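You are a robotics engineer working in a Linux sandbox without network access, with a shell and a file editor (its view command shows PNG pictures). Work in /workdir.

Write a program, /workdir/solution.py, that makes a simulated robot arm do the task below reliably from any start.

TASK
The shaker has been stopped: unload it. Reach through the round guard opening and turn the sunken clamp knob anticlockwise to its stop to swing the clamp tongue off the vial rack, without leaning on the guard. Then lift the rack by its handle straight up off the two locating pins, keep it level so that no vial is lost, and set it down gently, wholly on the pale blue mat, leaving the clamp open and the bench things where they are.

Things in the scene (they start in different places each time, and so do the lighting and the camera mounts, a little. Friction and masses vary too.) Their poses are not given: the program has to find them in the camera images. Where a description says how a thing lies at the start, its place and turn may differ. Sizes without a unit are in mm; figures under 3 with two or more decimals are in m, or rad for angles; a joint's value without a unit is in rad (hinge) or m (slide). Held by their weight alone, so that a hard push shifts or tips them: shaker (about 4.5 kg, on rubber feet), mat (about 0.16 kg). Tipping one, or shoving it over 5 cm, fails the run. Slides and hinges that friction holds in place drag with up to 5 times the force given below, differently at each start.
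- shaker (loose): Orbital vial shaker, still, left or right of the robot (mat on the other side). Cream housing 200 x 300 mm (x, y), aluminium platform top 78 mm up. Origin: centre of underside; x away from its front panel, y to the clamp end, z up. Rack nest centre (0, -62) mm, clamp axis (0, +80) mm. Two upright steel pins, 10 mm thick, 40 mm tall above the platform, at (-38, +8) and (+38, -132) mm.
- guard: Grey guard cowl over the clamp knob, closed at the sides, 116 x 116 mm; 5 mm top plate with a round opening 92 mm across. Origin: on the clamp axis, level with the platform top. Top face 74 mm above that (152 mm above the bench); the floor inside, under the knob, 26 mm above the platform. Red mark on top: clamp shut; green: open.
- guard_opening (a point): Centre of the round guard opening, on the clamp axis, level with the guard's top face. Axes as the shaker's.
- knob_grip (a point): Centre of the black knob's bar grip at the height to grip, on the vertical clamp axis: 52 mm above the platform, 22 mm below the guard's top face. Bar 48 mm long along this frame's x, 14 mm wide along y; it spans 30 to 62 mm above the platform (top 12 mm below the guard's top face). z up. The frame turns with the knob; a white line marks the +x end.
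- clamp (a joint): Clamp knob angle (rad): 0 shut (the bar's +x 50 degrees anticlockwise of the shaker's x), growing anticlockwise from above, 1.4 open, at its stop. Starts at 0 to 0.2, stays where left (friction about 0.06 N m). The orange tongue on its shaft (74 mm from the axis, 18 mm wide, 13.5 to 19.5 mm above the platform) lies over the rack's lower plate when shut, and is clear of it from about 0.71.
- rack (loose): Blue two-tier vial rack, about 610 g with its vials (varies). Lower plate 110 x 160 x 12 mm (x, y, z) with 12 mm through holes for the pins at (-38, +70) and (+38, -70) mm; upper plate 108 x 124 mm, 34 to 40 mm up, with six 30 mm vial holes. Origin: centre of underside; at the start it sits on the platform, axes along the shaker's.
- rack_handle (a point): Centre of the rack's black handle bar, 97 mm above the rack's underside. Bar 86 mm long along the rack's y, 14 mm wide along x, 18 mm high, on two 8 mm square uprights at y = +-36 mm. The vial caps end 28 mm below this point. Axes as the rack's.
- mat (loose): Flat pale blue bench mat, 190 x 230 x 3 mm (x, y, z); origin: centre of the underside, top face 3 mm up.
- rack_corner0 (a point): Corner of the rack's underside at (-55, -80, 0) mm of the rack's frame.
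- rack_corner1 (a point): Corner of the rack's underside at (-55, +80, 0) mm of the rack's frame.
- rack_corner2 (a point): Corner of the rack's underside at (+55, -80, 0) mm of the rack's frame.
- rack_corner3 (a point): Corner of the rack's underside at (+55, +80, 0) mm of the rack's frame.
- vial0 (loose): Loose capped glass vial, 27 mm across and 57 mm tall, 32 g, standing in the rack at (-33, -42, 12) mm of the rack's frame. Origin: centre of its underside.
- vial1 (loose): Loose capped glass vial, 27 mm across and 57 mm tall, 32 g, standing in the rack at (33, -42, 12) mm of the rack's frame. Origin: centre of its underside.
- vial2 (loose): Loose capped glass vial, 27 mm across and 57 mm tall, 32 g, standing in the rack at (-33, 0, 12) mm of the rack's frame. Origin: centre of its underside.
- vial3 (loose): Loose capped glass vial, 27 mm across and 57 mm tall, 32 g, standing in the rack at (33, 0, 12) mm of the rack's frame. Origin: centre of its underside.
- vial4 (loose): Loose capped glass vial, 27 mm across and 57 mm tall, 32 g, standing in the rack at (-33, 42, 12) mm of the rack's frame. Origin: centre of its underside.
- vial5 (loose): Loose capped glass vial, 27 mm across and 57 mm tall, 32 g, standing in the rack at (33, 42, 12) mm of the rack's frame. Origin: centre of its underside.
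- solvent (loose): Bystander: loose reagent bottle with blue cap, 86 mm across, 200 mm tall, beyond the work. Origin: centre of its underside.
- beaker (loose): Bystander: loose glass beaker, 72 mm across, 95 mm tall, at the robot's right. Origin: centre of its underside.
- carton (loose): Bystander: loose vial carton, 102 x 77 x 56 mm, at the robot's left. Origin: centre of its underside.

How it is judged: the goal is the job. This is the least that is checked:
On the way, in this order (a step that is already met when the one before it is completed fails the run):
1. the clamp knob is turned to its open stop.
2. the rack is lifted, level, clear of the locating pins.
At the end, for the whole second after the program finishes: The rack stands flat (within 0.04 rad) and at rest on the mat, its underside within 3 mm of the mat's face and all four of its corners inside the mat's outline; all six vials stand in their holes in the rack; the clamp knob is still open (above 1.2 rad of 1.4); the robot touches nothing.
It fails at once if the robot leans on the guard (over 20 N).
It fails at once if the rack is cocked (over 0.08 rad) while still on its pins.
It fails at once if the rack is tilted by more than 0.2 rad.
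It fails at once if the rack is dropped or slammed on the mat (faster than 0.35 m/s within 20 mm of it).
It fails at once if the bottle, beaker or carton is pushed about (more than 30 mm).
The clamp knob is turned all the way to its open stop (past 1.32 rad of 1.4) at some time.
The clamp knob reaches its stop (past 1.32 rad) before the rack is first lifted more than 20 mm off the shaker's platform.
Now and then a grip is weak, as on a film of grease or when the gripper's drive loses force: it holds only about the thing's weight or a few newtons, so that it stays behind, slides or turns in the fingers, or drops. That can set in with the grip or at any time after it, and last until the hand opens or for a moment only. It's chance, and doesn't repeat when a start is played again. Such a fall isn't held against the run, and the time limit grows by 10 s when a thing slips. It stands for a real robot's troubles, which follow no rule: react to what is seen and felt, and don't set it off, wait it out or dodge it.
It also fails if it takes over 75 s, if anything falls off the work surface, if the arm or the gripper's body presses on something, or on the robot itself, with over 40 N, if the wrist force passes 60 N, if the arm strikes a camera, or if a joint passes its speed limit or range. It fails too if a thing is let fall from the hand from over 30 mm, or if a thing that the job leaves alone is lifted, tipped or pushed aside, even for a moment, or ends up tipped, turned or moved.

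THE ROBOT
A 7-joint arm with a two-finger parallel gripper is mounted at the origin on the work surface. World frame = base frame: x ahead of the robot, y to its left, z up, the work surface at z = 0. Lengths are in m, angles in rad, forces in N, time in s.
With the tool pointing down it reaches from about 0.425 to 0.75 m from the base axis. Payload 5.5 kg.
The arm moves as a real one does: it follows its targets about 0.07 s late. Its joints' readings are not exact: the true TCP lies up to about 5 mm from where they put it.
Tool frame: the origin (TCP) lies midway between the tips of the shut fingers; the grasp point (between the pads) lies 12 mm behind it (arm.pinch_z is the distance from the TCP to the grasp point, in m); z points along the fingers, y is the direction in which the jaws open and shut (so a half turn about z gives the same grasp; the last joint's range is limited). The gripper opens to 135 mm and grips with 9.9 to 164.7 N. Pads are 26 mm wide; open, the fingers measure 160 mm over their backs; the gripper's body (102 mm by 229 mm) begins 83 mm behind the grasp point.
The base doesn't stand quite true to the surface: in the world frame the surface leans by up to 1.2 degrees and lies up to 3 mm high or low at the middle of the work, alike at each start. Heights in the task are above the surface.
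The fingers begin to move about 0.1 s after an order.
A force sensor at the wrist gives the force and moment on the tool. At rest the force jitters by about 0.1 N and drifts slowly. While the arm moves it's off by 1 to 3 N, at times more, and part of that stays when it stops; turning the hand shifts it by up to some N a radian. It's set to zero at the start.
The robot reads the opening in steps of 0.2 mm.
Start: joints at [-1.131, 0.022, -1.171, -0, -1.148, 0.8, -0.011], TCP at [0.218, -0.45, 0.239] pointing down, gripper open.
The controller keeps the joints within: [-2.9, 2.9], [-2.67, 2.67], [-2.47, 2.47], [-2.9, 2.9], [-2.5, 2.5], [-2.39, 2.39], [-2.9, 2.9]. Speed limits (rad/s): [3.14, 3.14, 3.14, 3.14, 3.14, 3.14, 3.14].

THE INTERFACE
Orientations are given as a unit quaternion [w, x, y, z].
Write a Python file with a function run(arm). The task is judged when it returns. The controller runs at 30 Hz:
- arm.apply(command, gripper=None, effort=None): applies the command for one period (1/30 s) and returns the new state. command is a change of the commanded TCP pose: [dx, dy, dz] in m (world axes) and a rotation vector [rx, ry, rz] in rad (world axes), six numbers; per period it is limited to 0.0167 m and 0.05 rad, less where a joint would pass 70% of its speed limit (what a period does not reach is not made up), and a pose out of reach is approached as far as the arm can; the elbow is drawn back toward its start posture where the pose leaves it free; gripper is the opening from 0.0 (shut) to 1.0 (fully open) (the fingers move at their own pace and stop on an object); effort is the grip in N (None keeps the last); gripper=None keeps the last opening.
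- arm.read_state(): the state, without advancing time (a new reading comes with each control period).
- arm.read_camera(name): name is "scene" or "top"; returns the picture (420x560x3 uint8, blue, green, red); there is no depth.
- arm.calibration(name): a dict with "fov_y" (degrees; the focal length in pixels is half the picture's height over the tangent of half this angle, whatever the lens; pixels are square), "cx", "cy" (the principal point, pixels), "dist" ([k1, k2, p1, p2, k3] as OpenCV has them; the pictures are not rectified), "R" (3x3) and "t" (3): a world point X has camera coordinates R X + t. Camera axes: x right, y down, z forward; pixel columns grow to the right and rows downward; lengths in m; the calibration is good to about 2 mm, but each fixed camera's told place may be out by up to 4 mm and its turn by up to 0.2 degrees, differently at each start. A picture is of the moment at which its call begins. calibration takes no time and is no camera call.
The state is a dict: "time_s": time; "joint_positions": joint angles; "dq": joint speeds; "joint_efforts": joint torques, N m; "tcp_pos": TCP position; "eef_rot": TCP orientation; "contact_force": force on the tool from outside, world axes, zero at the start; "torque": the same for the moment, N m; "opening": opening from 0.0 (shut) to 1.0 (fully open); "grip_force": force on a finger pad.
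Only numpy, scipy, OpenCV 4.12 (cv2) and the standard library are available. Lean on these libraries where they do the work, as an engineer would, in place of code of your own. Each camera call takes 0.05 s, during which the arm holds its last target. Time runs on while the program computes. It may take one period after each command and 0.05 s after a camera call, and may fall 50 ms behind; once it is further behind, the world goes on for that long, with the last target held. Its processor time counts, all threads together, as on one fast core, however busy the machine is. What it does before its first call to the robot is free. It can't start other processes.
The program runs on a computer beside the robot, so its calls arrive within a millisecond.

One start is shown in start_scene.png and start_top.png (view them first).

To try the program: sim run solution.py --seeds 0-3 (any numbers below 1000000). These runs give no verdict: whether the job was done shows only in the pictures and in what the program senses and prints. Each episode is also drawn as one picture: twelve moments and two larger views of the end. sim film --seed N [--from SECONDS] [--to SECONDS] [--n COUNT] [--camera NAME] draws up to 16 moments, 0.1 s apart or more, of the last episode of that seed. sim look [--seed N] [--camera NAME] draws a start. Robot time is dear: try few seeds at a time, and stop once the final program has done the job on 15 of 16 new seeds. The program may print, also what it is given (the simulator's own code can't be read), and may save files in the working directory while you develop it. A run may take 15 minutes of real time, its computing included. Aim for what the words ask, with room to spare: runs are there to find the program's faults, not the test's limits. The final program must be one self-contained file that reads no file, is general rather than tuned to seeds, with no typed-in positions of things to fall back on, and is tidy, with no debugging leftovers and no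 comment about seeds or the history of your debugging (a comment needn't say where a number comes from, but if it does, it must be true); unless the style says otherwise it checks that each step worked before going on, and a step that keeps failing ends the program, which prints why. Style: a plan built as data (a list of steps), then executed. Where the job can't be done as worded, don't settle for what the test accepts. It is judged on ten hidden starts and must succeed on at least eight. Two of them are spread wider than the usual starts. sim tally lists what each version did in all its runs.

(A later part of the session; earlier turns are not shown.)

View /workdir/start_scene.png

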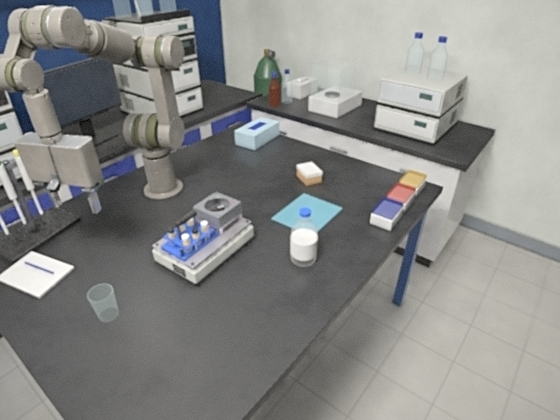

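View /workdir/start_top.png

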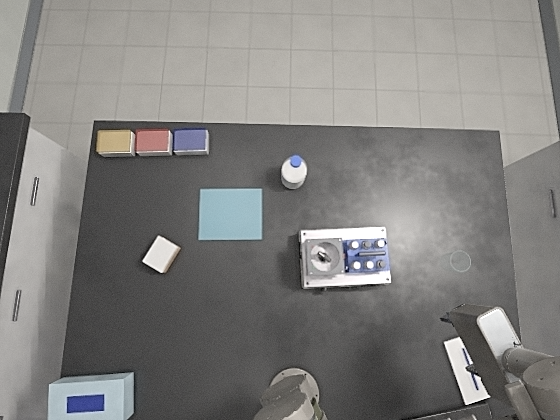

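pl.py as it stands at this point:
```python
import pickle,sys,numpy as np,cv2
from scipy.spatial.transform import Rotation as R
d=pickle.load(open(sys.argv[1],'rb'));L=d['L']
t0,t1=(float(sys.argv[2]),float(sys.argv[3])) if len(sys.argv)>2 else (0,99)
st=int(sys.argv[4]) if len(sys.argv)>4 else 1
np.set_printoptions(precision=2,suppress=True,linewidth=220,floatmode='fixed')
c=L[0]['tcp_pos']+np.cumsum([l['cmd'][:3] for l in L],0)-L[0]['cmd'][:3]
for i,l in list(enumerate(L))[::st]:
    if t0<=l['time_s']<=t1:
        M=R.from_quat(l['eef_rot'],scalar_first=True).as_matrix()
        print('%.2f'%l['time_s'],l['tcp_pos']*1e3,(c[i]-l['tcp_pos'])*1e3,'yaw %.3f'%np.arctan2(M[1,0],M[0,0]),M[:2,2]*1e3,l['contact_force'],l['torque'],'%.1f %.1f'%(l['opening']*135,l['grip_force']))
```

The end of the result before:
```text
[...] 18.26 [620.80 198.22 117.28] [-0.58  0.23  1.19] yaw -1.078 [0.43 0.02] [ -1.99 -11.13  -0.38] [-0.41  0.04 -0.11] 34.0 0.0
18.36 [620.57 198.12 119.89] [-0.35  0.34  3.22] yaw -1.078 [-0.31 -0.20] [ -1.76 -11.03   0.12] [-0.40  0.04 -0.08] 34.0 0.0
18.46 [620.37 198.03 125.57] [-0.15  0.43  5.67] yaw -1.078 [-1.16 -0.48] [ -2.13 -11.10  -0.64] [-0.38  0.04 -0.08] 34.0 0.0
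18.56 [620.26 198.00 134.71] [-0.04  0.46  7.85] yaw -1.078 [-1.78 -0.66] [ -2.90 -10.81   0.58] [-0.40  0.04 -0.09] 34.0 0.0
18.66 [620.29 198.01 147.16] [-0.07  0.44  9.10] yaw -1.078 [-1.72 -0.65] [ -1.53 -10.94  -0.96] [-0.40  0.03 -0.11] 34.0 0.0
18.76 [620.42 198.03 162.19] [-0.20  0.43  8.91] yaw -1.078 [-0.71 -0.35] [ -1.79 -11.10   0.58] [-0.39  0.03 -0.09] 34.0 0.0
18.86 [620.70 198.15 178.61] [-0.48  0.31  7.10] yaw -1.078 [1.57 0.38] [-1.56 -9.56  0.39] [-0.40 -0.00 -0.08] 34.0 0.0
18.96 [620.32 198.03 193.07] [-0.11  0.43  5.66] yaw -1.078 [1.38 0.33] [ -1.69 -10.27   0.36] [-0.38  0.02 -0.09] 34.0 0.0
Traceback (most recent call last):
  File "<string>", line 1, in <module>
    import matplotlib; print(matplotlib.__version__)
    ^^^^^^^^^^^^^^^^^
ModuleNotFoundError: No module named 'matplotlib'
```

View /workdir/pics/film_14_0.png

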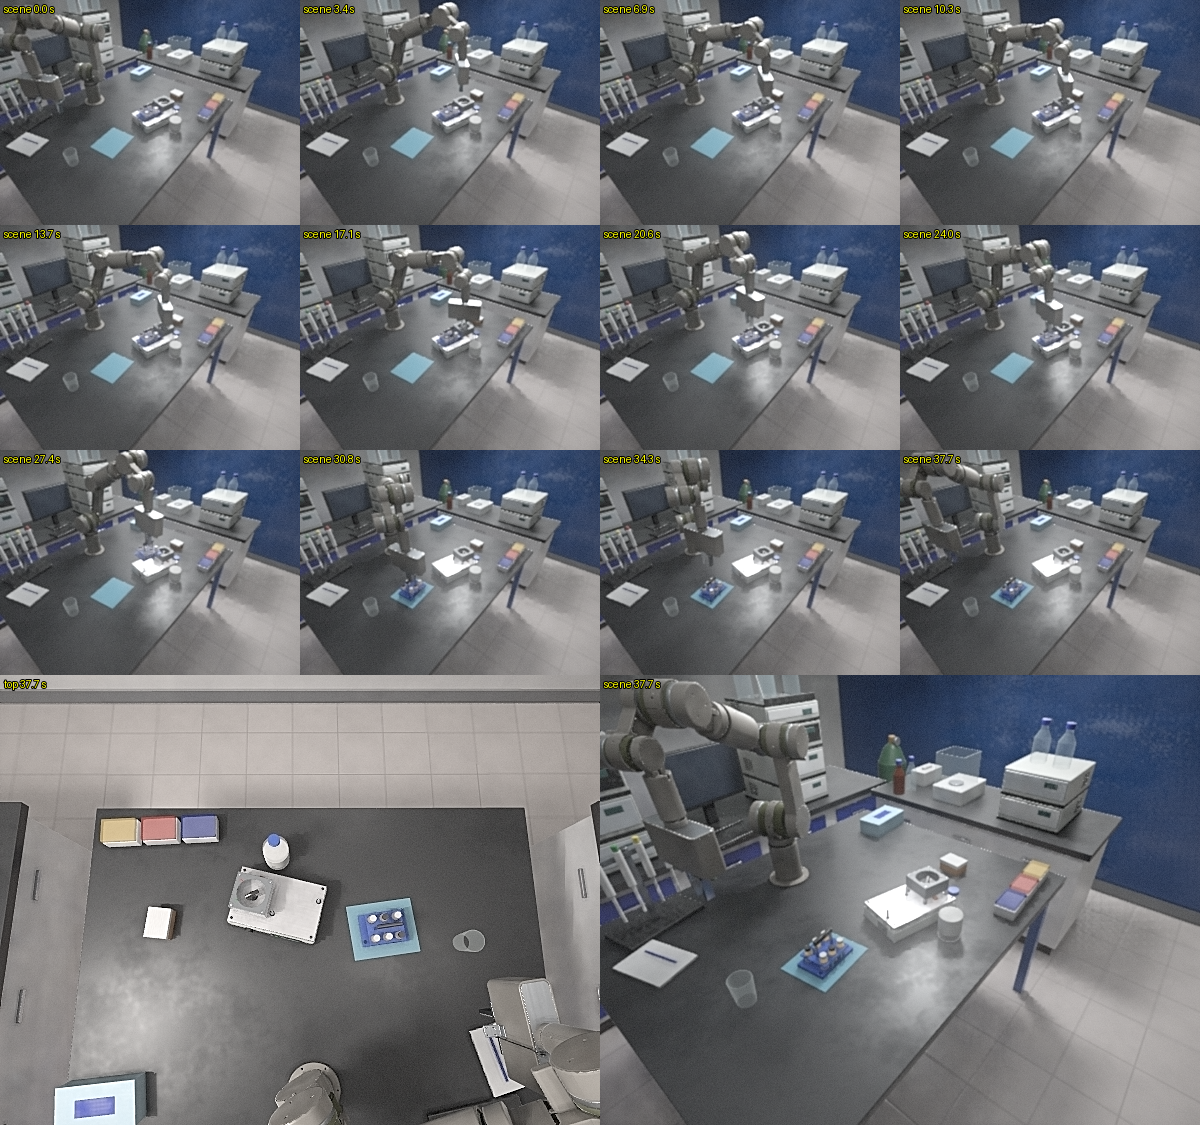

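```bash
cd /workdir; python3 pl.py logs/223353421.pkl 4.4 11.4 3; echo; python3 pl.py logs/223353421.pkl 19.5 24 2;echo;  python3 pl.py logs/223353421.pkl 24 32.8 5
```

```text
4.41 [ 402.91 -215.11  148.68] [-0.04  0.46 -1.05] yaw 1.284 [-3.14 -0.14] [-2.71 -0.61  0.37] [ 0.00 -0.02  0.03] 0.5 0.0
4.51 [ 402.93 -215.11  147.89] [-0.06  0.45 -1.05] yaw 1.284 [-3.09 -0.13] [-2.54 -0.60  0.11] [-0.01 -0.02  0.02] 0.5 0.0
4.61 [ 402.90 -215.11  147.07] [-0.03  0.46 -1.03] yaw 1.284 [-3.16 -0.13] [-2.40 -0.69  0.10] [ 0.01 -0.02  0.03] 0.5 0.0
4.71 [ 402.93 -215.11  146.30] [-0.06  0.46 -1.06] yaw 1.284 [-3.10 -0.14] [-2.40 -1.09 -0.01] [ 0.01 -0.02  0.03] 0.5 0.0
4.81 [ 402.99 -215.08  145.93] [-0.13  0.43 -1.22] yaw 1.284 [-2.87 -0.34] [-4.79 -1.47  8.67] [-0.32  0.53  0.01] 0.5 4.3
4.91 [ 403.02 -215.02  145.91] [-0.15  0.37 -1.21] yaw 1.283 [-2.74 -0.44] [-5.54 -2.56  8.07] [-0.58  0.72 -0.00] 0.5 4.0
5.01 [ 403.02 -215.02  145.91] [-0.15  0.37 -1.20] yaw 1.283 [-2.72 -0.45] [-5.78 -2.46  8.04] [-0.56  0.76 -0.01] 0.5 4.0
5.11 [ 403.03 -215.03  145.91] [-0.17  0.38 -1.19] yaw 1.283 [-2.65 -0.48] [-5.80 -2.56  8.22] [-0.54  0.82 -0.01] 0.5 4.0
5.21 [ 403.03 -215.02  145.92] [-0.16  0.36 -0.52] yaw 1.283 [-2.67 -0.49] [-5.87 -2.50  7.72] [-0.53  0.84  0.01] 0.5 3.8
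5.31 [ 403.03 -215.02  145.93] [-0.16  0.36  1.06] yaw 1.283 [-2.62 -0.50] [-5.92 -2.41  7.12] [-0.53  0.82 -0.01] 0.5 3.5
5.41 [ 403.04 -215.02  145.94] [-0.17  0.37  2.42] yaw 1.283 [-2.59 -0.51] [-5.86 -2.52  6.46] [-0.51  0.80 -0.02] 0.5 3.2
5.51 [ 403.02 -215.03  145.95] [-0.15  0.38  2.76] yaw 1.283 [-2.60 -0.52] [-5.77 -2.45  6.18] [-0.52  0.78  0.01] 0.5 3.0
5.61 [ 403.03 -215.02  145.96] [-0.16  0.37  2.74] yaw 1.283 [-2.59 -0.51] [-5.82 -2.44  6.05] [-0.52  0.81 -0.00] 0.5 2.9
5.71 [ 403.05 -215.01  145.97] [-0.18  0.36  2.74] yaw 1.283 [-2.55 -0.51] [-5.79 -2.43  5.78] [-0.50  0.78 -0.01] 0.5 2.8
5.81 [ 403.04 -215.04  145.98] [-0.17  0.39  2.72] yaw 1.283 [-2.55 -0.56] [-5.87 -2.43  5.58] [-0.48  0.78 -0.01] 0.5 2.7
5.91 [ 402.89 -214.91  145.93] [-0.02  0.26  2.77] yaw 1.283 [-2.91 -0.30] [-10.72   2.07   8.21] [ 0.52  1.94 -0.03] 2.7 4.3
6.01 [ 402.97 -214.96  145.94] [-0.10  0.31  2.76] yaw 1.283 [-2.70 -0.41] [-7.15  0.95  5.76] [0.33 1.05 0.02] 19.1 2.8
6.11 [ 403.11 -214.99  145.94] [-0.24  0.34  2.76] yaw 1.283 [-2.45 -0.49] [-2.42 -0.69  0.09] [ 0.00 -0.04  0.02] 34.8 0.0
6.21 [ 403.41 -215.18  146.36] [-0.54  0.52  2.35] yaw 1.283 [-1.74 -0.89] [-2.74 -0.44  0.19] [ 0.03 -0.01  0.03] 37.6 0.0
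6.31 [ 403.75 -215.36  147.52] [-0.88  0.71  1.18] yaw 1.283 [-1.07 -1.27] [-2.49 -0.70  0.07] [ 0.02 -0.01  0.03] 38.0 0.0
6.41 [ 403.47 -215.21  148.32] [-0.60  0.55  0.38] yaw 1.283 [-1.85 -0.82] [-2.66 -0.57  0.24] [ 0.01 -0.02  0.04] 38.0 0.0
6.51 [ 403.45 -215.19  148.82] [-0.58  0.53 -0.11] yaw 1.283 [-1.95 -0.78] [-2.43 -0.74  0.09] [ 0.01 -0.01  0.03] 38.0 0.0
6.61 [ 403.38 -215.16  149.06] [-0.51  0.51 -0.36] yaw 1.283 [-2.15 -0.69] [-2.56 -0.60 -0.06] [ 0.00 -0.02  0.04] 38.0 0.0
6.71 [ 403.33 -215.12  149.21] [-0.46  0.47 -0.51] yaw 1.283 [-2.30 -0.59] [-2.68 -0.74  0.18] [ 0.01 -0.02  0.03] 38.0 0.0
6.81 [ 403.28 -215.10  149.24] [-0.41  0.44 -1.54] yaw 1.283 [-2.40 -0.53] [-2.49 -0.52 -0.10] [ 0.01 -0.00  0.05] 38.0 0.0
6.91 [ 403.27 -215.10  149.24] [-0.41  0.44 -3.04] yaw 1.283 [-2.43 -0.53] [-2.56 -0.68  0.07] [ 0.01 -0.01  0.02] 38.0 0.0
7.01 [ 403.30 -215.09  149.24] [-0.43  0.44 -4.54] yaw 1.283 [-2.39 -0.52] [-2.53 -0.69  0.26] [0.01 0.01 0.03] 38.0 0.0
7.11 [ 402.22 -214.53  147.52] [ 0.65 -0.12 -4.32] yaw 1.283 [-4.93  0.83] [-2.64 -0.13  0.40] [ 0.01 -0.04  0.05] 38.0 0.0
7.21 [ 402.15 -214.47  145.06] [ 0.72 -0.18 -3.36] yaw 1.283 [-5.12  0.95] [-2.75 -0.79 -0.32] [-0.01 -0.03  0.04] 38.0 0.0
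7.31 [ 402.56 -214.70  142.86] [ 0.31  0.05 -2.65] yaw 1.283 [-4.08  0.38] [-2.74 -0.95  0.15] [-0.00 -0.03  0.04] 38.0 0.0
7.41 [ 402.67 -214.78  140.95] [ 0.20  0.12 -2.25] yaw 1.283 [-3.71  0.15] [-2.68 -1.06  0.14] [ 0.02 -0.01  0.05] 38.0 0.0
7.51 [ 402.78 -214.81  139.21] [ 0.09  0.16 -2.00] yaw 1.283 [-3.39  0.02] [-2.72 -0.99  0.33] [ 0.02 -0.03  0.03] 38.0 0.0
7.61 [ 402.88 -214.90  137.61] [-0.01  0.25 -1.90] yaw 1.283 [-3.09 -0.18] [-2.66 -0.67 -0.12] [ 0.02 -0.03  0.03] 38.0 0.0
7.71 [ 402.97 -214.93  136.10] [-0.10  0.28 -1.89] yaw 1.283 [-2.81 -0.32] [-2.40 -0.71  0.18] [ 0.02 -0.01  0.03] 38.0 0.0
7.81 [ 403.02 -214.95  134.59] [-0.15  0.29 -1.89] yaw 1.284 [-2.62 -0.41] [-2.60 -0.50  0.40] [-0.01 -0.01  0.03] 38.0 0.0
7.91 [ 403.06 -214.99  133.13] [-0.19  0.33 -1.92] yaw 1.284 [-2.45 -0.53] [-2.52 -0.81  0.33] [ 0.01 -0.03  0.02] 38.0 0.0
8.01 [ 403.11 -215.00  131.69] [-0.24  0.34 -1.98] yaw 1.284 [-2.26 -0.60] [-2.70 -0.55  0.41] [ 0.01 -0.01  0.04] 38.0 0.0
8.11 [ 403.14 -215.02  130.25] [-0.27  0.36 -2.05] yaw 1.284 [-2.09 -0.69] [-2.51 -0.61  0.24] [ 0.01 -0.02  0.04] 38.0 0.0
8.21 [ 403.16 -215.06  128.81] [-0.29  0.40 -2.10] yaw 1.284 [-1.97 -0.81] [-2.55 -0.37 -0.23] [ 0.02 -0.02  0.02] 38.0 0.0
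8.31 [ 403.19 -215.05  127.38] [-0.32  0.39 -2.18] yaw 1.284 [-1.80 -0.87] [-2.82 -0.42  0.34] [ 0.02 -0.02  0.04] 38.0 0.0
8.41 [ 403.22 -215.07  125.98] [-0.36  0.41 -2.27] yaw 1.284 [-1.62 -0.96] [-2.34 -0.74  0.29] [ 0.01 -0.00  0.02] 38.0 0.0
8.51 [ 403.28 -215.10  124.57] [-0.41  0.44 -2.37] yaw 1.284 [-1.39 -1.09] [-2.50 -0.76  0.14] [-0.00 -0.02  0.03] 38.0 0.0
8.61 [ 403.28 -215.11  123.34] [-0.41  0.46 -1.63] yaw 1.284 [-1.29 -1.16] [-2.57 -0.49 -0.27] [ 0.02 -0.01  0.02] 38.0 0.0
8.71 [ 403.29 -215.10  123.18] [-0.42  0.45 -1.48] yaw 1.284 [-1.26 -1.16] [-2.58 -0.76  0.12] [ 0.03 -0.03  0.04] 38.0 0.0
8.81 [ 403.32 -215.13  123.18] [-0.45  0.48 -1.47] yaw 1.284 [-1.22 -1.21] [-2.51 -0.56  0.16] [ 0.00 -0.00  0.04] 38.0 0.0
8.91 [ 403.19 -215.07  122.68] [-0.32  0.42 -0.97] yaw 1.284 [-2.14 -0.70] [-2.63 -0.83 -0.04] [-0.01 -0.03  0.03] 38.0 0.0
9.01 [ 403.11 -215.02  122.41] [-0.24  0.36 -0.71] yaw 1.284 [-2.67 -0.42] [-2.72 -0.69  0.03] [ 0.02 -0.01  0.04] 38.0 0.0
9.11 [ 404.56 -215.64  122.45] [-1.69  0.99 -0.75] yaw 1.284 [ 0.33 -1.80] [16.13 -1.25 -9.59] [-0.17 -4.53 -0.07] 25.7 8.7
9.21 [ 407.32 -217.35  122.12] [-2.96  2.49 -0.41] yaw 1.284 [ 5.42 -4.87] [-2.92 -1.19 20.53] [-0.26 -0.09 -0.10] 14.0 10.0
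9.31 [ 407.26 -217.27  121.53] [-2.78  2.38  0.17] yaw 1.284 [ 4.49 -4.33] [ 1.23 -1.91 19.08] [-0.36 -1.05 -0.10] 14.0 10.0
9.41 [ 407.23 -217.26  121.32] [-2.45  2.25  0.39] yaw 1.284 [ 4.16 -4.12] [ 2.47 -2.20 19.19] [-0.45 -1.41 -0.09] 14.1 10.0
9.51 [ 407.27 -217.27  120.92] [-2.16  2.19  0.78] yaw 1.284 [ 3.66 -3.84] [ 0.93 -1.26 18.89] [-0.19 -1.01 -0.10] 14.1 10.0
9.61 [ 407.26 -217.27  120.59] [-1.91  2.17  1.11] yaw 1.284 [ 3.18 -3.58] [ 0.53 -0.91 19.08] [-0.11 -0.92 -0.11] 14.1 10.0
9.71 [ 407.27 -217.28  120.32] [-1.71  2.17  1.38] yaw 1.284 [ 2.83 -3.41] [ 0.31 -0.80 19.10] [-0.07 -0.82 -0.11] 14.1 10.0
9.81 [ 407.27 -217.28  120.11] [-1.54  2.16  1.60] yaw 1.284 [ 2.54 -3.23] [ 0.04 -0.85 19.17] [-0.07 -0.76 -0.10] 14.1 10.0
9.91 [ 407.29 -217.28  119.95] [-1.41  2.16  1.76] yaw 1.284 [ 2.32 -3.11] [-0.34 -0.73 19.00] [-0.04 -0.71 -0.09] 14.1 10.0
10.01 [ 407.30 -217.28  119.84] [-1.32  2.18  1.86] yaw 1.284 [ 2.19 -3.04] [-0.71 -0.35 20.52] [ 0.03 -0.60 -0.08] 14.1 10.0
10.11 [ 407.32 -217.29  119.83] [-1.27  2.20  1.88] yaw 1.284 [ 2.06 -2.97] [-2.39  0.44 18.67] [ 0.22 -0.23 -0.11] 14.1 10.0
10.21 [ 407.32 -217.30  119.82] [-1.27  2.24  1.88] yaw 1.284 [ 2.01 -2.95] [-2.76  0.79 18.99] [ 0.31 -0.10 -0.10] 14.1 10.0
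10.31 [ 407.38 -217.33  119.85] [-1.33  2.34  1.85] yaw 1.284 [ 2.14 -3.03] [-2.22  1.06 20.76] [ 0.29 -0.53 -0.09] 13.8 50.0
10.41 [ 407.36 -217.33  119.84] [-1.30  2.42  1.86] yaw 1.284 [ 2.11 -3.03] [-2.19  1.14 20.73] [ 0.31 -0.51 -0.09] 13.8 50.0
10.51 [ 407.37 -217.32  119.83] [-1.29  2.50  1.87] yaw 1.284 [ 2.12 -3.00] [-2.10  1.07 20.68] [ 0.30 -0.53 -0.10] 13.8 50.0
10.61 [ 407.36 -217.33  119.85] [-1.26  2.59  1.85] yaw 1.284 [ 2.13 -3.01] [-2.19  1.10 20.65] [ 0.32 -0.53 -0.09] 13.8 50.0
10.71 [ 407.35 -217.32  119.84] [-1.24  2.67  1.87] yaw 1.284 [ 2.09 -2.99] [-2.12  1.06 20.61] [ 0.29 -0.53 -0.09] 13.8 50.0
10.81 [ 407.39 -217.34  119.86] [-1.25  2.76  1.84] yaw 1.284 [ 2.17 -3.03] [-2.29  0.99 20.62] [ 0.30 -0.53 -0.11] 13.8 50.0
10.91 [ 407.37 -217.33  119.85] [-1.22  2.84  1.85] yaw 1.284 [ 2.13 -3.01] [-2.12  1.02 20.68] [ 0.30 -0.52 -0.08] 13.8 50.0
11.01 [ 407.39 -217.26  119.86] [-1.23  2.81  1.85] yaw 1.298 [ 2.06 -3.08] [-5.21 -2.44 20.68] [-0.52  0.19 -0.20] 13.8 50.0
11.11 [ 407.26 -217.20  119.82] [-1.43  2.64  1.88] yaw 1.346 [ 1.78 -2.96] [-9.08 -1.65 22.91] [-0.38  1.26 -0.20] 13.8 49.9
11.21 [ 407.11 -217.15  119.83] [-1.96  2.54  1.88] yaw 1.397 [ 1.47 -2.85] [-10.85  -2.09  23.55] [-0.50  1.85 -0.21] 13.8 49.9
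11.31 [ 406.98 -217.11  119.81] [-2.61  2.38  1.89] yaw 1.447 [ 1.16 -2.73] [-13.93  -1.81  24.62] [-0.65  2.69 -0.21] 13.8 49.9

19.51 [ 436.35 -356.48  169.50] [-0.17  0.36 -0.55] yaw 1.796 [2.86 1.05] [-0.51 -0.39  0.08] [ 0.01 -0.01  0.02] 34.0 0.0
19.57 [ 436.37 -356.49  169.48] [-0.18  0.36 -0.54] yaw 1.796 [2.89 1.04] [-0.50 -0.36  0.05] [0.03 0.00 0.01] 34.0 0.0
19.64 [ 436.39 -356.54  169.49] [-0.21  0.41 -0.55] yaw 1.796 [2.96 0.95] [-0.64 -0.61  0.15] [0.01 0.00 0.01] 34.0 0.0
19.71 [ 436.41 -356.55  169.48] [-0.22  0.42 -0.53] yaw 1.796 [3.01 0.93] [-0.67 -0.49  0.13] [ 0.00 -0.02  0.01] 34.0 0.0
19.77 [ 436.45 -356.56  169.50] [-0.26  0.44 -0.56] yaw 1.796 [3.10 0.87] [-0.55 -0.51 -0.09] [-0.01 -0.00 -0.01] 34.0 0.0
19.84 [ 436.44 -356.58  169.49] [-0.26  0.45 -0.55] yaw 1.796 [3.11 0.84] [-0.62 -0.52  0.08] [-0.01 -0.00  0.02] 34.0 0.0
19.91 [ 436.48 -356.61  169.50] [-0.30  0.48 -0.56] yaw 1.796 [3.20 0.75] [-0.60 -0.54 -0.02] [ 0.01 -0.00  0.00] 31.8 0.0
19.98 [ 436.49 -356.63  169.50] [-0.31  0.50 -0.56] yaw 1.796 [3.23 0.73] [-0.69 -0.49  0.02] [-0.02 -0.01 -0.01] 21.6 0.0
20.04 [ 436.87 -356.63  169.48] [-0.50  0.57 -0.53] yaw 1.797 [4.02 0.62] [ 1.92 -0.17 -0.39] [ 0.12 -0.58  0.19] 14.1 10.0
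20.11 [ 436.95 -356.58  169.49] [-0.51  0.52 -0.55] yaw 1.797 [4.21 0.70] [ 1.00 -0.62 -1.53] [-0.00 -0.36  0.22] 14.1 10.0
20.18 [ 436.96 -356.57  169.47] [-0.48  0.50 -0.53] yaw 1.797 [4.20 0.73] [ 0.89 -0.63 -1.50] [-0.04 -0.36  0.20] 14.1 10.0
20.24 [ 436.97 -356.57  169.48] [-0.44  0.51 -0.53] yaw 1.797 [4.21 0.70] [ 0.98 -0.78 -1.60] [-0.03 -0.35  0.20] 14.1 10.0
20.31 [ 436.97 -356.57  169.48] [-0.40  0.50 -0.54] yaw 1.797 [4.20 0.69] [ 0.99 -0.68 -1.52] [-0.02 -0.34  0.19] 14.1 10.0
20.38 [ 436.95 -356.57  169.47] [-0.34  0.50 -0.52] yaw 1.797 [4.19 0.72] [ 0.96 -0.84 -1.47] [-0.04 -0.36  0.21] 14.1 10.0
20.44 [ 436.96 -356.58  169.47] [-0.30  0.50 -0.53] yaw 1.797 [4.21 0.71] [ 1.06 -0.66 -1.47] [-0.03 -0.36  0.20] 14.1 10.0
20.51 [ 436.97 -356.57  169.48] [-0.26  0.48 -0.54] yaw 1.797 [4.21 0.71] [ 1.11 -0.66 -1.55] [-0.03 -0.35  0.21] 14.1 10.0
20.57 [ 436.96 -356.59  169.47] [-0.20  0.49 -0.53] yaw 1.797 [4.19 0.69] [ 0.95 -0.69 -1.58] [-0.04 -0.35  0.19] 14.1 10.0
20.64 [ 436.97 -356.58  169.49] [-0.18  0.48 -0.55] yaw 1.797 [4.21 0.68] [ 1.03 -0.63 -1.57] [-0.03 -0.36  0.20] 14.1 10.0
20.71 [ 436.97 -356.57  169.49] [-0.13  0.47 -0.55] yaw 1.797 [4.24 0.70] [ 1.14 -0.70 -1.58] [-0.02 -0.37  0.22] 14.1 10.0
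20.77 [ 436.97 -356.59  169.48] [-0.09  0.49 -0.53] yaw 1.796 [4.21 0.66] [ 0.97 -0.68 -1.48] [-0.04 -0.35  0.20] 14.1 10.0
20.84 [ 437.05 -356.56  169.53] [ 0.02  0.56 -0.58] yaw 1.796 [4.38 0.67] [4.83 2.59 2.90] [ 0.76 -1.31  0.48] 13.7 79.9
20.91 [ 437.05 -356.56  169.52] [ 0.32  0.73 -0.58] yaw 1.796 [4.40 0.69] [4.68 2.47 2.68] [ 0.75 -1.29  0.49] 13.7 79.9
20.98 [ 437.05 -356.56  169.52] [ 0.62  0.89 -0.57] yaw 1.796 [4.38 0.68] [4.83 2.54 2.66] [ 0.76 -1.30  0.48] 13.7 79.9
21.04 [ 437.05 -356.57  169.51] [ 0.92  1.07 -0.57] yaw 1.796 [4.38 0.68] [4.60 2.50 2.75] [ 0.76 -1.30  0.50] 13.7 79.9
21.11 [ 437.11 -356.53  169.53] [ 1.15  1.20 -0.58] yaw 1.795 [4.38 0.61] [3.53 0.32 1.94] [ 0.22 -1.01  0.54] 13.7 79.9
21.18 [ 437.31 -356.36  169.64] [ 1.15  1.06 -0.69] yaw 1.794 [4.47 0.54] [ 1.57  1.01 -4.31] [ 0.36 -0.61  0.29] 13.7 79.9
21.24 [ 437.58 -356.24  169.85] [ 0.93  0.99 -0.90] yaw 1.794 [4.72 0.30] [-0.08 -0.10 -6.66] [ 0.18 -0.18  0.06] 13.7 79.9
21.31 [ 438.00 -356.29  170.10] [ 0.51  1.03 -1.16] yaw 1.794 [ 5.13 -0.09] [-0.41 -1.04 -5.99] [-0.13 -0.04  0.03] 13.7 79.9
21.38 [ 438.28 -356.25  169.92] [ 0.23  0.99 -0.98] yaw 1.794 [4.89 0.06] [-1.58 -1.40 -6.14] [-0.20  0.26  0.07] 13.7 79.9
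21.44 [ 438.49 -356.17  169.72] [ 0.01  0.90 -0.78] yaw 1.795 [4.60 0.29] [-2.25 -1.60 -5.91] [-0.33  0.54  0.14] 13.7 79.9
21.51 [ 438.90 -356.30  169.91] [-0.47  1.00  1.37] yaw 1.795 [4.87 0.02] [-4.39 -0.97 -8.15] [-0.23  1.12  0.23] 13.7 79.9
21.57 [ 439.19 -356.48  171.42] [-1.00  1.17  2.19] yaw 1.795 [ 5.32 -0.33] [-6.11 -0.94 -7.93] [-0.12  1.63  0.31] 13.7 79.9
21.64 [ 439.02 -356.32  173.82] [-1.10  0.98  2.12] yaw 1.795 [ 5.00 -0.09] [-4.45 -0.90 -7.05] [-0.22  1.32  0.27] 13.7 79.9
21.71 [ 438.93 -356.27  176.32] [-1.20  0.91  1.96] yaw 1.795 [ 4.93 -0.02] [-4.43 -1.10 -6.45] [-0.25  1.16  0.25] 13.7 79.9
21.77 [ 438.82 -356.17  178.79] [-1.27  0.77  1.82] yaw 1.795 [4.84 0.05] [-3.44 -1.36 -6.93] [-0.31  0.98  0.21] 13.7 79.9
21.84 [ 438.70 -356.08  181.22] [-1.27  0.65  1.72] yaw 1.795 [4.72 0.13] [-3.14 -1.40 -6.54] [-0.32  0.82  0.19] 13.7 79.9
21.91 [ 438.63 -355.99  183.71] [-1.30  0.52  1.56] yaw 1.795 [4.76 0.14] [-3.38 -1.79 -6.76] [-0.33  0.69  0.19] 13.7 79.9
21.98 [ 438.53 -355.91  186.17] [-1.29  0.39  1.44] yaw 1.795 [4.71 0.16] [-2.75 -1.76 -6.95] [-0.33  0.59  0.16] 13.7 79.9
22.04 [ 438.43 -355.82  188.66] [-1.25  0.26  1.28] yaw 1.796 [4.71 0.17] [-1.82 -1.48 -6.68] [-0.32  0.45  0.14] 13.7 79.9
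22.11 [ 438.37 -355.78  191.19] [-1.21  0.21  1.09] yaw 1.796 [4.84 0.08] [-1.34 -0.71 -6.68] [-0.26  0.32  0.11] 13.7 79.9
22.18 [ 438.32 -355.71  193.63] [-1.16  0.15  0.98] yaw 1.797 [4.78 0.11] [-1.25 -0.92 -6.41] [-0.27  0.24  0.08] 13.7 79.9
22.24 [ 438.20 -355.63  195.67] [-1.04  0.07  1.28] yaw 1.797 [4.27 0.54] [-0.81 -0.85 -6.59] [-0.22  0.18  0.08] 13.7 79.9
22.31 [ 438.09 -355.53  197.81] [-0.93 -0.04  1.47] yaw 1.797 [3.85 0.90] [-0.49 -0.83 -6.61] [-0.09  0.09  0.05] 13.7 79.9
22.38 [ 438.01 -355.45  200.07] [-0.85 -0.12  1.55] yaw 1.797 [3.59 1.12] [-0.90 -0.97 -6.34] [-0.06  0.04  0.02] 13.7 79.9
22.44 [ 437.94 -355.41  202.36] [-0.79 -0.15  1.58] yaw 1.797 [3.44 1.24] [-0.21 -0.61 -6.09] [-0.03  0.02  0.02] 13.7 79.9
22.51 [ 437.92 -355.40  204.70] [-0.76 -0.17  1.58] yaw 1.797 [3.38 1.28] [-0.71 -0.94 -6.13] [-0.02 -0.00  0.00] 13.7 79.9
22.57 [ 437.88 -355.36  207.03] [-0.72 -0.21  1.58] yaw 1.797 [3.30 1.33] [-0.27 -0.03 -6.08] [-0.02 -0.01  0.01] 13.7 79.9
22.64 [ 437.85 -355.33  209.35] [-0.69 -0.24  1.59] yaw 1.797 [3.21 1.41] [-0.97 -1.15 -5.82] [-0.02 -0.02  0.00] 13.7 79.9
22.71 [ 437.82 -355.33  211.68] [-0.66 -0.23  1.60] yaw 1.797 [3.17 1.42] [-0.80 -0.90 -6.23] [-0.03 -0.00 -0.00] 13.7 79.9
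22.77 [ 437.83 -355.30  214.02] [-0.67 -0.27  1.59] yaw 1.798 [3.18 1.46] [-0.24 -0.49 -5.96] [-0.02 -0.02  0.01] 13.7 79.9
22.84 [ 437.79 -355.30  216.34] [-0.63 -0.26  1.60] yaw 1.798 [3.10 1.47] [-0.60 -0.18 -6.08] [-0.03  0.01  0.01] 13.7 79.9
22.91 [ 437.80 -355.29  218.67] [-0.64 -0.27  1.61] yaw 1.798 [3.10 1.47] [-0.27 -0.35 -6.20] [-0.02  0.01  0.02] 13.7 79.9
22.98 [ 437.78 -355.29  221.02] [-0.62 -0.27  1.59] yaw 1.798 [3.10 1.48] [-0.35 -0.42 -6.01] [-0.02 -0.02  0.00] 13.7 79.9
23.04 [ 437.76 -355.28  223.33] [-0.60 -0.29  1.61] yaw 1.798 [3.02 1.51] [-0.61 -0.46 -6.53] [-0.01 -0.01  0.00] 13.7 79.9
23.11 [ 437.76 -355.30  225.68] [-0.60 -0.27  1.60] yaw 1.798 [3.05 1.48] [-0.97 -0.20 -6.92] [-0.03  0.00 -0.00] 13.7 79.9
23.18 [ 437.76 -355.28  227.64] [-0.60 -0.29 -0.37] yaw 1.798 [3.13 1.43] [-0.33 -0.51 -5.28] [-0.02  0.00 -0.02] 13.7 79.9
23.24 [ 437.80 -355.33  228.08] [-0.64 -0.24 -0.80] yaw 1.798 [3.28 1.31] [-0.50 -0.59 -6.02] [-0.03 -0.03 -0.00] 13.7 79.9
23.31 [ 437.80 -355.31  228.01] [-0.65 -0.26 -0.74] yaw 1.798 [3.19 1.39] [-0.53 -0.64 -6.32] [-0.02 -0.02  0.01] 13.7 79.9
23.38 [ 437.81 -355.30  227.99] [-0.65 -0.27 -0.72] yaw 1.798 [3.16 1.42] [-0.58 -0.56 -6.23] [-0.01 -0.01  0.01] 13.7 79.9
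23.44 [ 437.78 -355.31  227.95] [-0.62 -0.26 -0.68] yaw 1.798 [3.08 1.44] [-0.60 -0.52 -6.42] [-0.03 -0.01  0.02] 13.7 79.9
23.51 [ 437.79 -355.31  227.98] [-0.63 -0.26 -0.71] yaw 1.798 [3.14 1.43] [-0.58 -0.44 -6.25] [-0.02 -0.00  0.02] 13.7 79.9
23.57 [ 437.80 -355.30  227.98] [-0.64 -0.27  0.27] yaw 1.798 [3.13 1.43] [-0.48 -0.51 -6.26] [-0.00 -0.01  0.01] 13.7 79.9
23.64 [ 437.68 -355.21  228.98] [-0.52 -0.36  4.19] yaw 1.798 [2.66 1.81] [-1.11 -0.51 -8.55] [-0.01 -0.01  0.01] 13.7 79.9
23.71 [ 437.41 -354.98  233.72] [-0.25 -0.59  8.13] yaw 1.798 [1.74 2.57] [-0.71 -0.67 -8.84] [-0.01 -0.00  0.00] 13.7 79.9
23.77 [ 437.23 -354.86  242.33] [-0.07 -0.70  9.06] yaw 1.798 [1.50 2.72] [-0.45 -1.10 -6.45] [-0.01 -0.02  0.02] 13.7 79.9
23.84 [ 437.04 -354.71  251.84] [ 0.12 -0.86  6.59] yaw 1.798 [1.55 2.65] [-0.82 -0.90 -4.95] [-0.04 -0.02  0.01] 13.7 79.9
23.91 [ 436.77 -354.49  258.92] [ 0.39 -1.07  2.24] yaw 1.799 [1.46 2.70] [-1.07 -0.49 -3.82] [-0.00  0.02  0.01] 13.7 79.9
23.98 [ 436.65 -354.40  261.82] [ 0.51 -1.17 -0.53] yaw 1.799 [1.39 2.76] [-0.33 -0.10 -4.61] [-0.01  0.01  0.01] 13.7 79.9

24.14 [ 436.61 -354.38  261.73] [ 0.55 -1.19 -0.43] yaw 1.799 [0.79 3.25] [-0.57 -0.32 -6.47] [-0.02 -0.03  0.01] 13.7 79.9
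24.31 [ 437.21 -355.52  261.96] [-0.00  0.14 -0.67] yaw 1.798 [2.58 1.75] [-0.48 -0.74 -6.19] [-0.05 -0.01  0.01] 13.7 79.9
24.48 [ 437.32 -355.62  262.01] [ 0.64  3.35 -0.71] yaw 1.796 [2.85 1.55] [-0.57 -0.54 -6.41] [-0.01 -0.02 -0.01] 13.7 79.9
24.64 [ 438.87 -350.08  260.82] [1.46 7.55 0.48] yaw 1.789 [0.53 3.44] [-0.98 -1.34 -7.19] [-0.15  0.02  0.00] 13.7 79.9
24.81 [ 442.01 -332.72  261.17] [2.85 8.87 0.13] yaw 1.785 [-0.83  4.43] [-0.22 -0.91 -6.69] [-0.16  0.03  0.02] 13.7 79.9
24.98 [ 448.85 -307.23  261.69] [ 3.00 12.10 -0.37] yaw 1.776 [1.12 2.85] [-0.15 -2.44 -7.45] [-0.16  0.01  0.02] 13.7 79.9
25.14 [ 457.50 -271.99  261.82] [ 3.78 15.65 -0.49] yaw 1.762 [1.19 2.78] [ 0.33 -1.32 -5.45] [-0.15  0.01 -0.00] 13.7 79.9
25.31 [ 468.39 -227.21  261.89] [ 4.54 18.86 -0.55] yaw 1.744 [1.11 2.78] [-0.95 -1.94 -5.92] [-0.13  0.02  0.02] 13.7 79.9
25.48 [ 480.96 -174.92  262.02] [ 5.49 22.15 -0.66] yaw 1.721 [0.50 1.34] [-0.70 -1.86 -5.95] [-0.12 -0.00  0.02] 13.7 79.9
25.64 [ 495.30 -115.66  262.09] [ 5.99 23.94 -0.72] yaw 1.697 [0.35 1.02] [-0.55 -1.87 -5.66] [-0.06 -0.05  0.02] 13.7 79.9
25.81 [507.41 -52.16 261.75] [ 9.43 24.46 -0.35] yaw 1.671 [-0.14  0.56] [-3.45  0.07 -6.73] [0.03 0.33 0.01] 13.7 79.9
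25.98 [524.86  11.88 261.99] [ 7.61 24.71 -0.58] yaw 1.644 [5.49 0.13] [-1.62  0.26 -6.52] [ 0.04 -0.03  0.02] 13.7 79.9
26.14 [539.89  74.79 262.14] [ 7.61 23.65 -0.71] yaw 1.618 [4.76 0.30] [-0.82 -2.19 -6.74] [ 0.07 -0.02  0.02] 13.7 79.9
26.31 [554.26 133.75 262.35] [ 7.06 21.56 -0.90] yaw 1.594 [4.55 0.45] [ 0.10 -0.12 -7.37] [ 0.09 -0.04  0.02] 13.7 79.9
26.48 [567.09 186.35 262.54] [ 6.29 18.60 -1.07] yaw 1.572 [4.28 0.50] [-1.37  1.15 -7.43] [ 0.13 -0.02  0.00] 13.7 79.9
26.64 [577.90 230.69 262.65] [ 5.38 14.99 -1.17] yaw 1.554 [3.90 0.50] [-0.95  0.19 -5.57] [ 0.15 -0.05  0.03] 13.7 79.9
26.81 [586.40 265.39 262.74] [ 4.36 11.05 -1.26] yaw 1.539 [3.64 0.45] [-1.89 -0.14 -6.02] [ 0.16 -0.05  0.02] 13.7 79.9
26.98 [592.40 289.95 262.79] [ 3.38  7.14 -1.29] yaw 1.529 [3.33 0.35] [-2.01  0.23 -5.62] [ 0.14 -0.02  0.03] 13.7 79.9
27.14 [596.80 304.73 262.67] [ 1.74  3.74 -1.17] yaw 1.522 [ 2.24 -0.72] [-1.32 -0.19 -6.02] [ 0.15 -0.07  0.00] 13.7 79.9
27.31 [599.06 311.31 262.15] [ 0.50  1.33 -0.65] yaw 1.519 [ 1.21 -1.54] [-1.52 -0.51 -6.08] [ 0.10 -0.06  0.01] 13.7 79.9
27.48 [599.71 312.60 262.05] [-0.04  0.48 -0.55] yaw 1.518 [ 0.90 -1.90] [-1.69 -0.59 -6.34] [ 0.04 -0.02  0.01] 13.7 79.9
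27.64 [600.13 312.80 262.38] [-0.46  0.29 -0.88] yaw 1.518 [ 1.60 -1.57] [-1.52 -0.78 -6.37] [ 0.03 -0.03  0.01] 13.7 79.9
27.81 [600.60 313.06 262.68] [-0.95  0.04 -2.61] yaw 1.518 [ 2.53 -1.12] [-1.69 -0.69 -6.05] [ 0.04 -0.05  0.02] 13.7 79.9
27.98 [599.32 312.38 250.31] [ 0.20  0.83 -9.04] yaw 1.518 [-5.25 -5.13] [-1.55 -1.04 -5.02] [ 0.04 -0.07  0.02] 13.7 79.9
28.14 [600.38 312.91 216.52] [ -1.14   0.55 -16.60] yaw 1.518 [-3.53 -4.33] [-0.82  0.05 -3.94] [ 0.02 -0.01  0.02] 13.7 79.9
28.31 [599.92 312.64 168.41] [ -1.00   1.10 -16.38] yaw 1.519 [-4.91 -5.07] [-1.50 -1.01 -6.96] [ 0.04 -0.07  0.01] 13.7 79.9
28.48 [599.04 312.15 126.77] [-0.36  1.79 -8.15] yaw 1.519 [-6.76 -6.09] [-0.78 -1.05 -7.86] [ 0.03 -0.06  0.02] 13.7 79.9
28.64 [599.26 312.26 108.56] [-0.64  1.73  0.46] yaw 1.519 [-4.70 -5.04] [-1.55 -1.60 -8.67] [ 0.06 -0.07  0.03] 13.7 79.9
28.81 [599.75 312.49 109.11] [-1.13  1.50 -0.15] yaw 1.519 [-0.90 -3.09] [-1.36 -0.72 -5.85] [ 0.04 -0.03  0.02] 13.7 79.9
28.98 [599.30 312.89 109.58] [-0.68  1.10 -0.62] yaw 1.520 [-0.18 -2.72] [-1.56 -0.62 -6.05] [ 0.04 -0.04  0.02] 13.7 79.9
29.14 [599.00 312.74 109.36] [-0.38  1.25 -0.74] yaw 1.520 [-0.47 -2.89] [-1.60 -0.74 -6.22] [ 0.02 -0.02  0.03] 13.7 79.9
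29.31 [599.71 313.13 109.22] [-1.09  0.86 -2.26] yaw 1.520 [ 1.54 -1.85] [-1.74 -0.87 -6.07] [ 0.02 -0.04  0.01] 13.7 79.9
29.48 [599.12 313.88 107.65] [-0.50  0.11 -2.35] yaw 1.520 [ 0.69 -0.24] [-1.98 -0.49 -6.35] [0.07 0.02 0.00] 13.7 79.9
29.64 [599.05 314.06 106.25] [-0.43 -0.06 -2.62] yaw 1.520 [0.93 0.29] [-1.43 -0.73 -6.25] [ 0.03 -0.03  0.02] 13.7 79.9
29.81 [599.12 314.08 104.97] [-0.50 -0.09 -3.01] yaw 1.520 [1.42 0.54] [-1.75 -0.75 -6.23] [ 0.02 -0.03  0.01] 13.7 79.9
29.98 [599.19 314.12 103.70] [-0.56 -0.13 -3.40] yaw 1.520 [1.92 0.78] [-1.57 -0.63 -6.16] [ 0.02 -0.04  0.01] 13.7 79.9
30.14 [599.31 314.17 102.29] [-0.69 -0.18 -3.66] yaw 1.520 [2.32 0.98] [-1.47 -0.69 -5.64] [ 0.05 -0.06  0.02] 13.7 79.9
30.31 [598.86 313.96  99.05] [-0.24  0.03 -2.09] yaw 1.520 [ 0.17 -0.10] [-1.54 -0.78 -6.24] [0.00 0.00 0.02] 13.7 79.9
30.48 [598.74 313.91  96.74] [-0.12  0.08 -1.45] yaw 1.520 [-0.61 -0.49] [-1.18 -0.66 -5.94] [ 0.02 -0.04  0.02] 13.7 79.9
30.64 [598.69 313.88  94.88] [-0.07  0.11 -1.25] yaw 1.520 [-0.89 -0.65] [-1.56 -0.69 -5.90] [ 0.03 -0.02  0.02] 13.7 79.9
30.81 [598.67 313.87  93.14] [-0.05  0.13 -1.18] yaw 1.520 [-0.99 -0.69] [-1.74 -1.04 -5.83] [ 0.04 -0.04  0.04] 13.7 79.9
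30.98 [598.67 313.87  91.45] [-0.05  0.13 -1.16] yaw 1.520 [-1.01 -0.70] [-1.39 -0.90 -6.30] [ 0.02 -0.04  0.02] 13.7 79.9
31.14 [598.37 314.47  89.77] [ 0.25 -0.47 -1.14] yaw 1.520 [-1.60  0.47] [-1.78 -0.69 -6.38] [ 0.07 -0.02  0.01] 13.7 79.9
31.31 [598.36 314.47  88.10] [ 0.26 -0.48 -1.14] yaw 1.521 [-1.60  0.46] [-1.58 -0.76 -6.12] [ 0.02 -0.03  0.03] 13.7 79.9
31.48 [598.36 314.47  86.44] [ 0.26 -0.48 -1.15] yaw 1.521 [-1.59  0.46] [-1.49 -0.67 -6.04] [ 0.02 -0.02  0.03] 13.7 79.9
31.64 [598.42 314.50  84.93] [ 0.20 -0.50 -1.31] yaw 1.521 [-1.43  0.54] [-2.14 -1.28 -2.54] [ 0.10 -0.03  0.02] 13.7 79.9
31.81 [598.90 314.74  84.21] [-0.28 -0.75 -1.58] yaw 1.521 [-0.15  1.19] [-3.52 -2.07  4.27] [ 0.24 -0.00  0.06] 13.7 79.9
31.98 [599.03 314.81  84.07] [-0.41 -0.81 -1.44] yaw 1.521 [0.11 1.33] [-3.50 -1.40  6.29] [ 0.41 -0.09  0.06] 13.7 79.9
32.14 [598.93 314.78  84.01] [-0.31 -0.78 -1.38] yaw 1.521 [0.05 1.34] [-3.85 -0.71  8.53] [ 0.62 -0.01  0.07] 13.7 79.9
32.31 [598.44 314.50  83.15] [ 0.18 -0.51 -0.52] yaw 1.521 [-1.45  0.54] [-1.74 -0.56  0.22] [ 0.04 -0.01  0.03] 33.5 0.0
32.48 [598.28 314.41  82.96] [ 0.34 -0.41 -0.33] yaw 1.521 [-1.83  0.31] [-1.70 -0.65  0.29] [ 0.02 -0.00  0.02] 35.9 0.0
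32.64 [598.13 314.36  82.83] [ 0.49 -0.37 -0.21] yaw 1.521 [-2.12  0.20] [-1.64 -0.58  0.19] [0.03 0.00 0.04] 36.1 0.0
```

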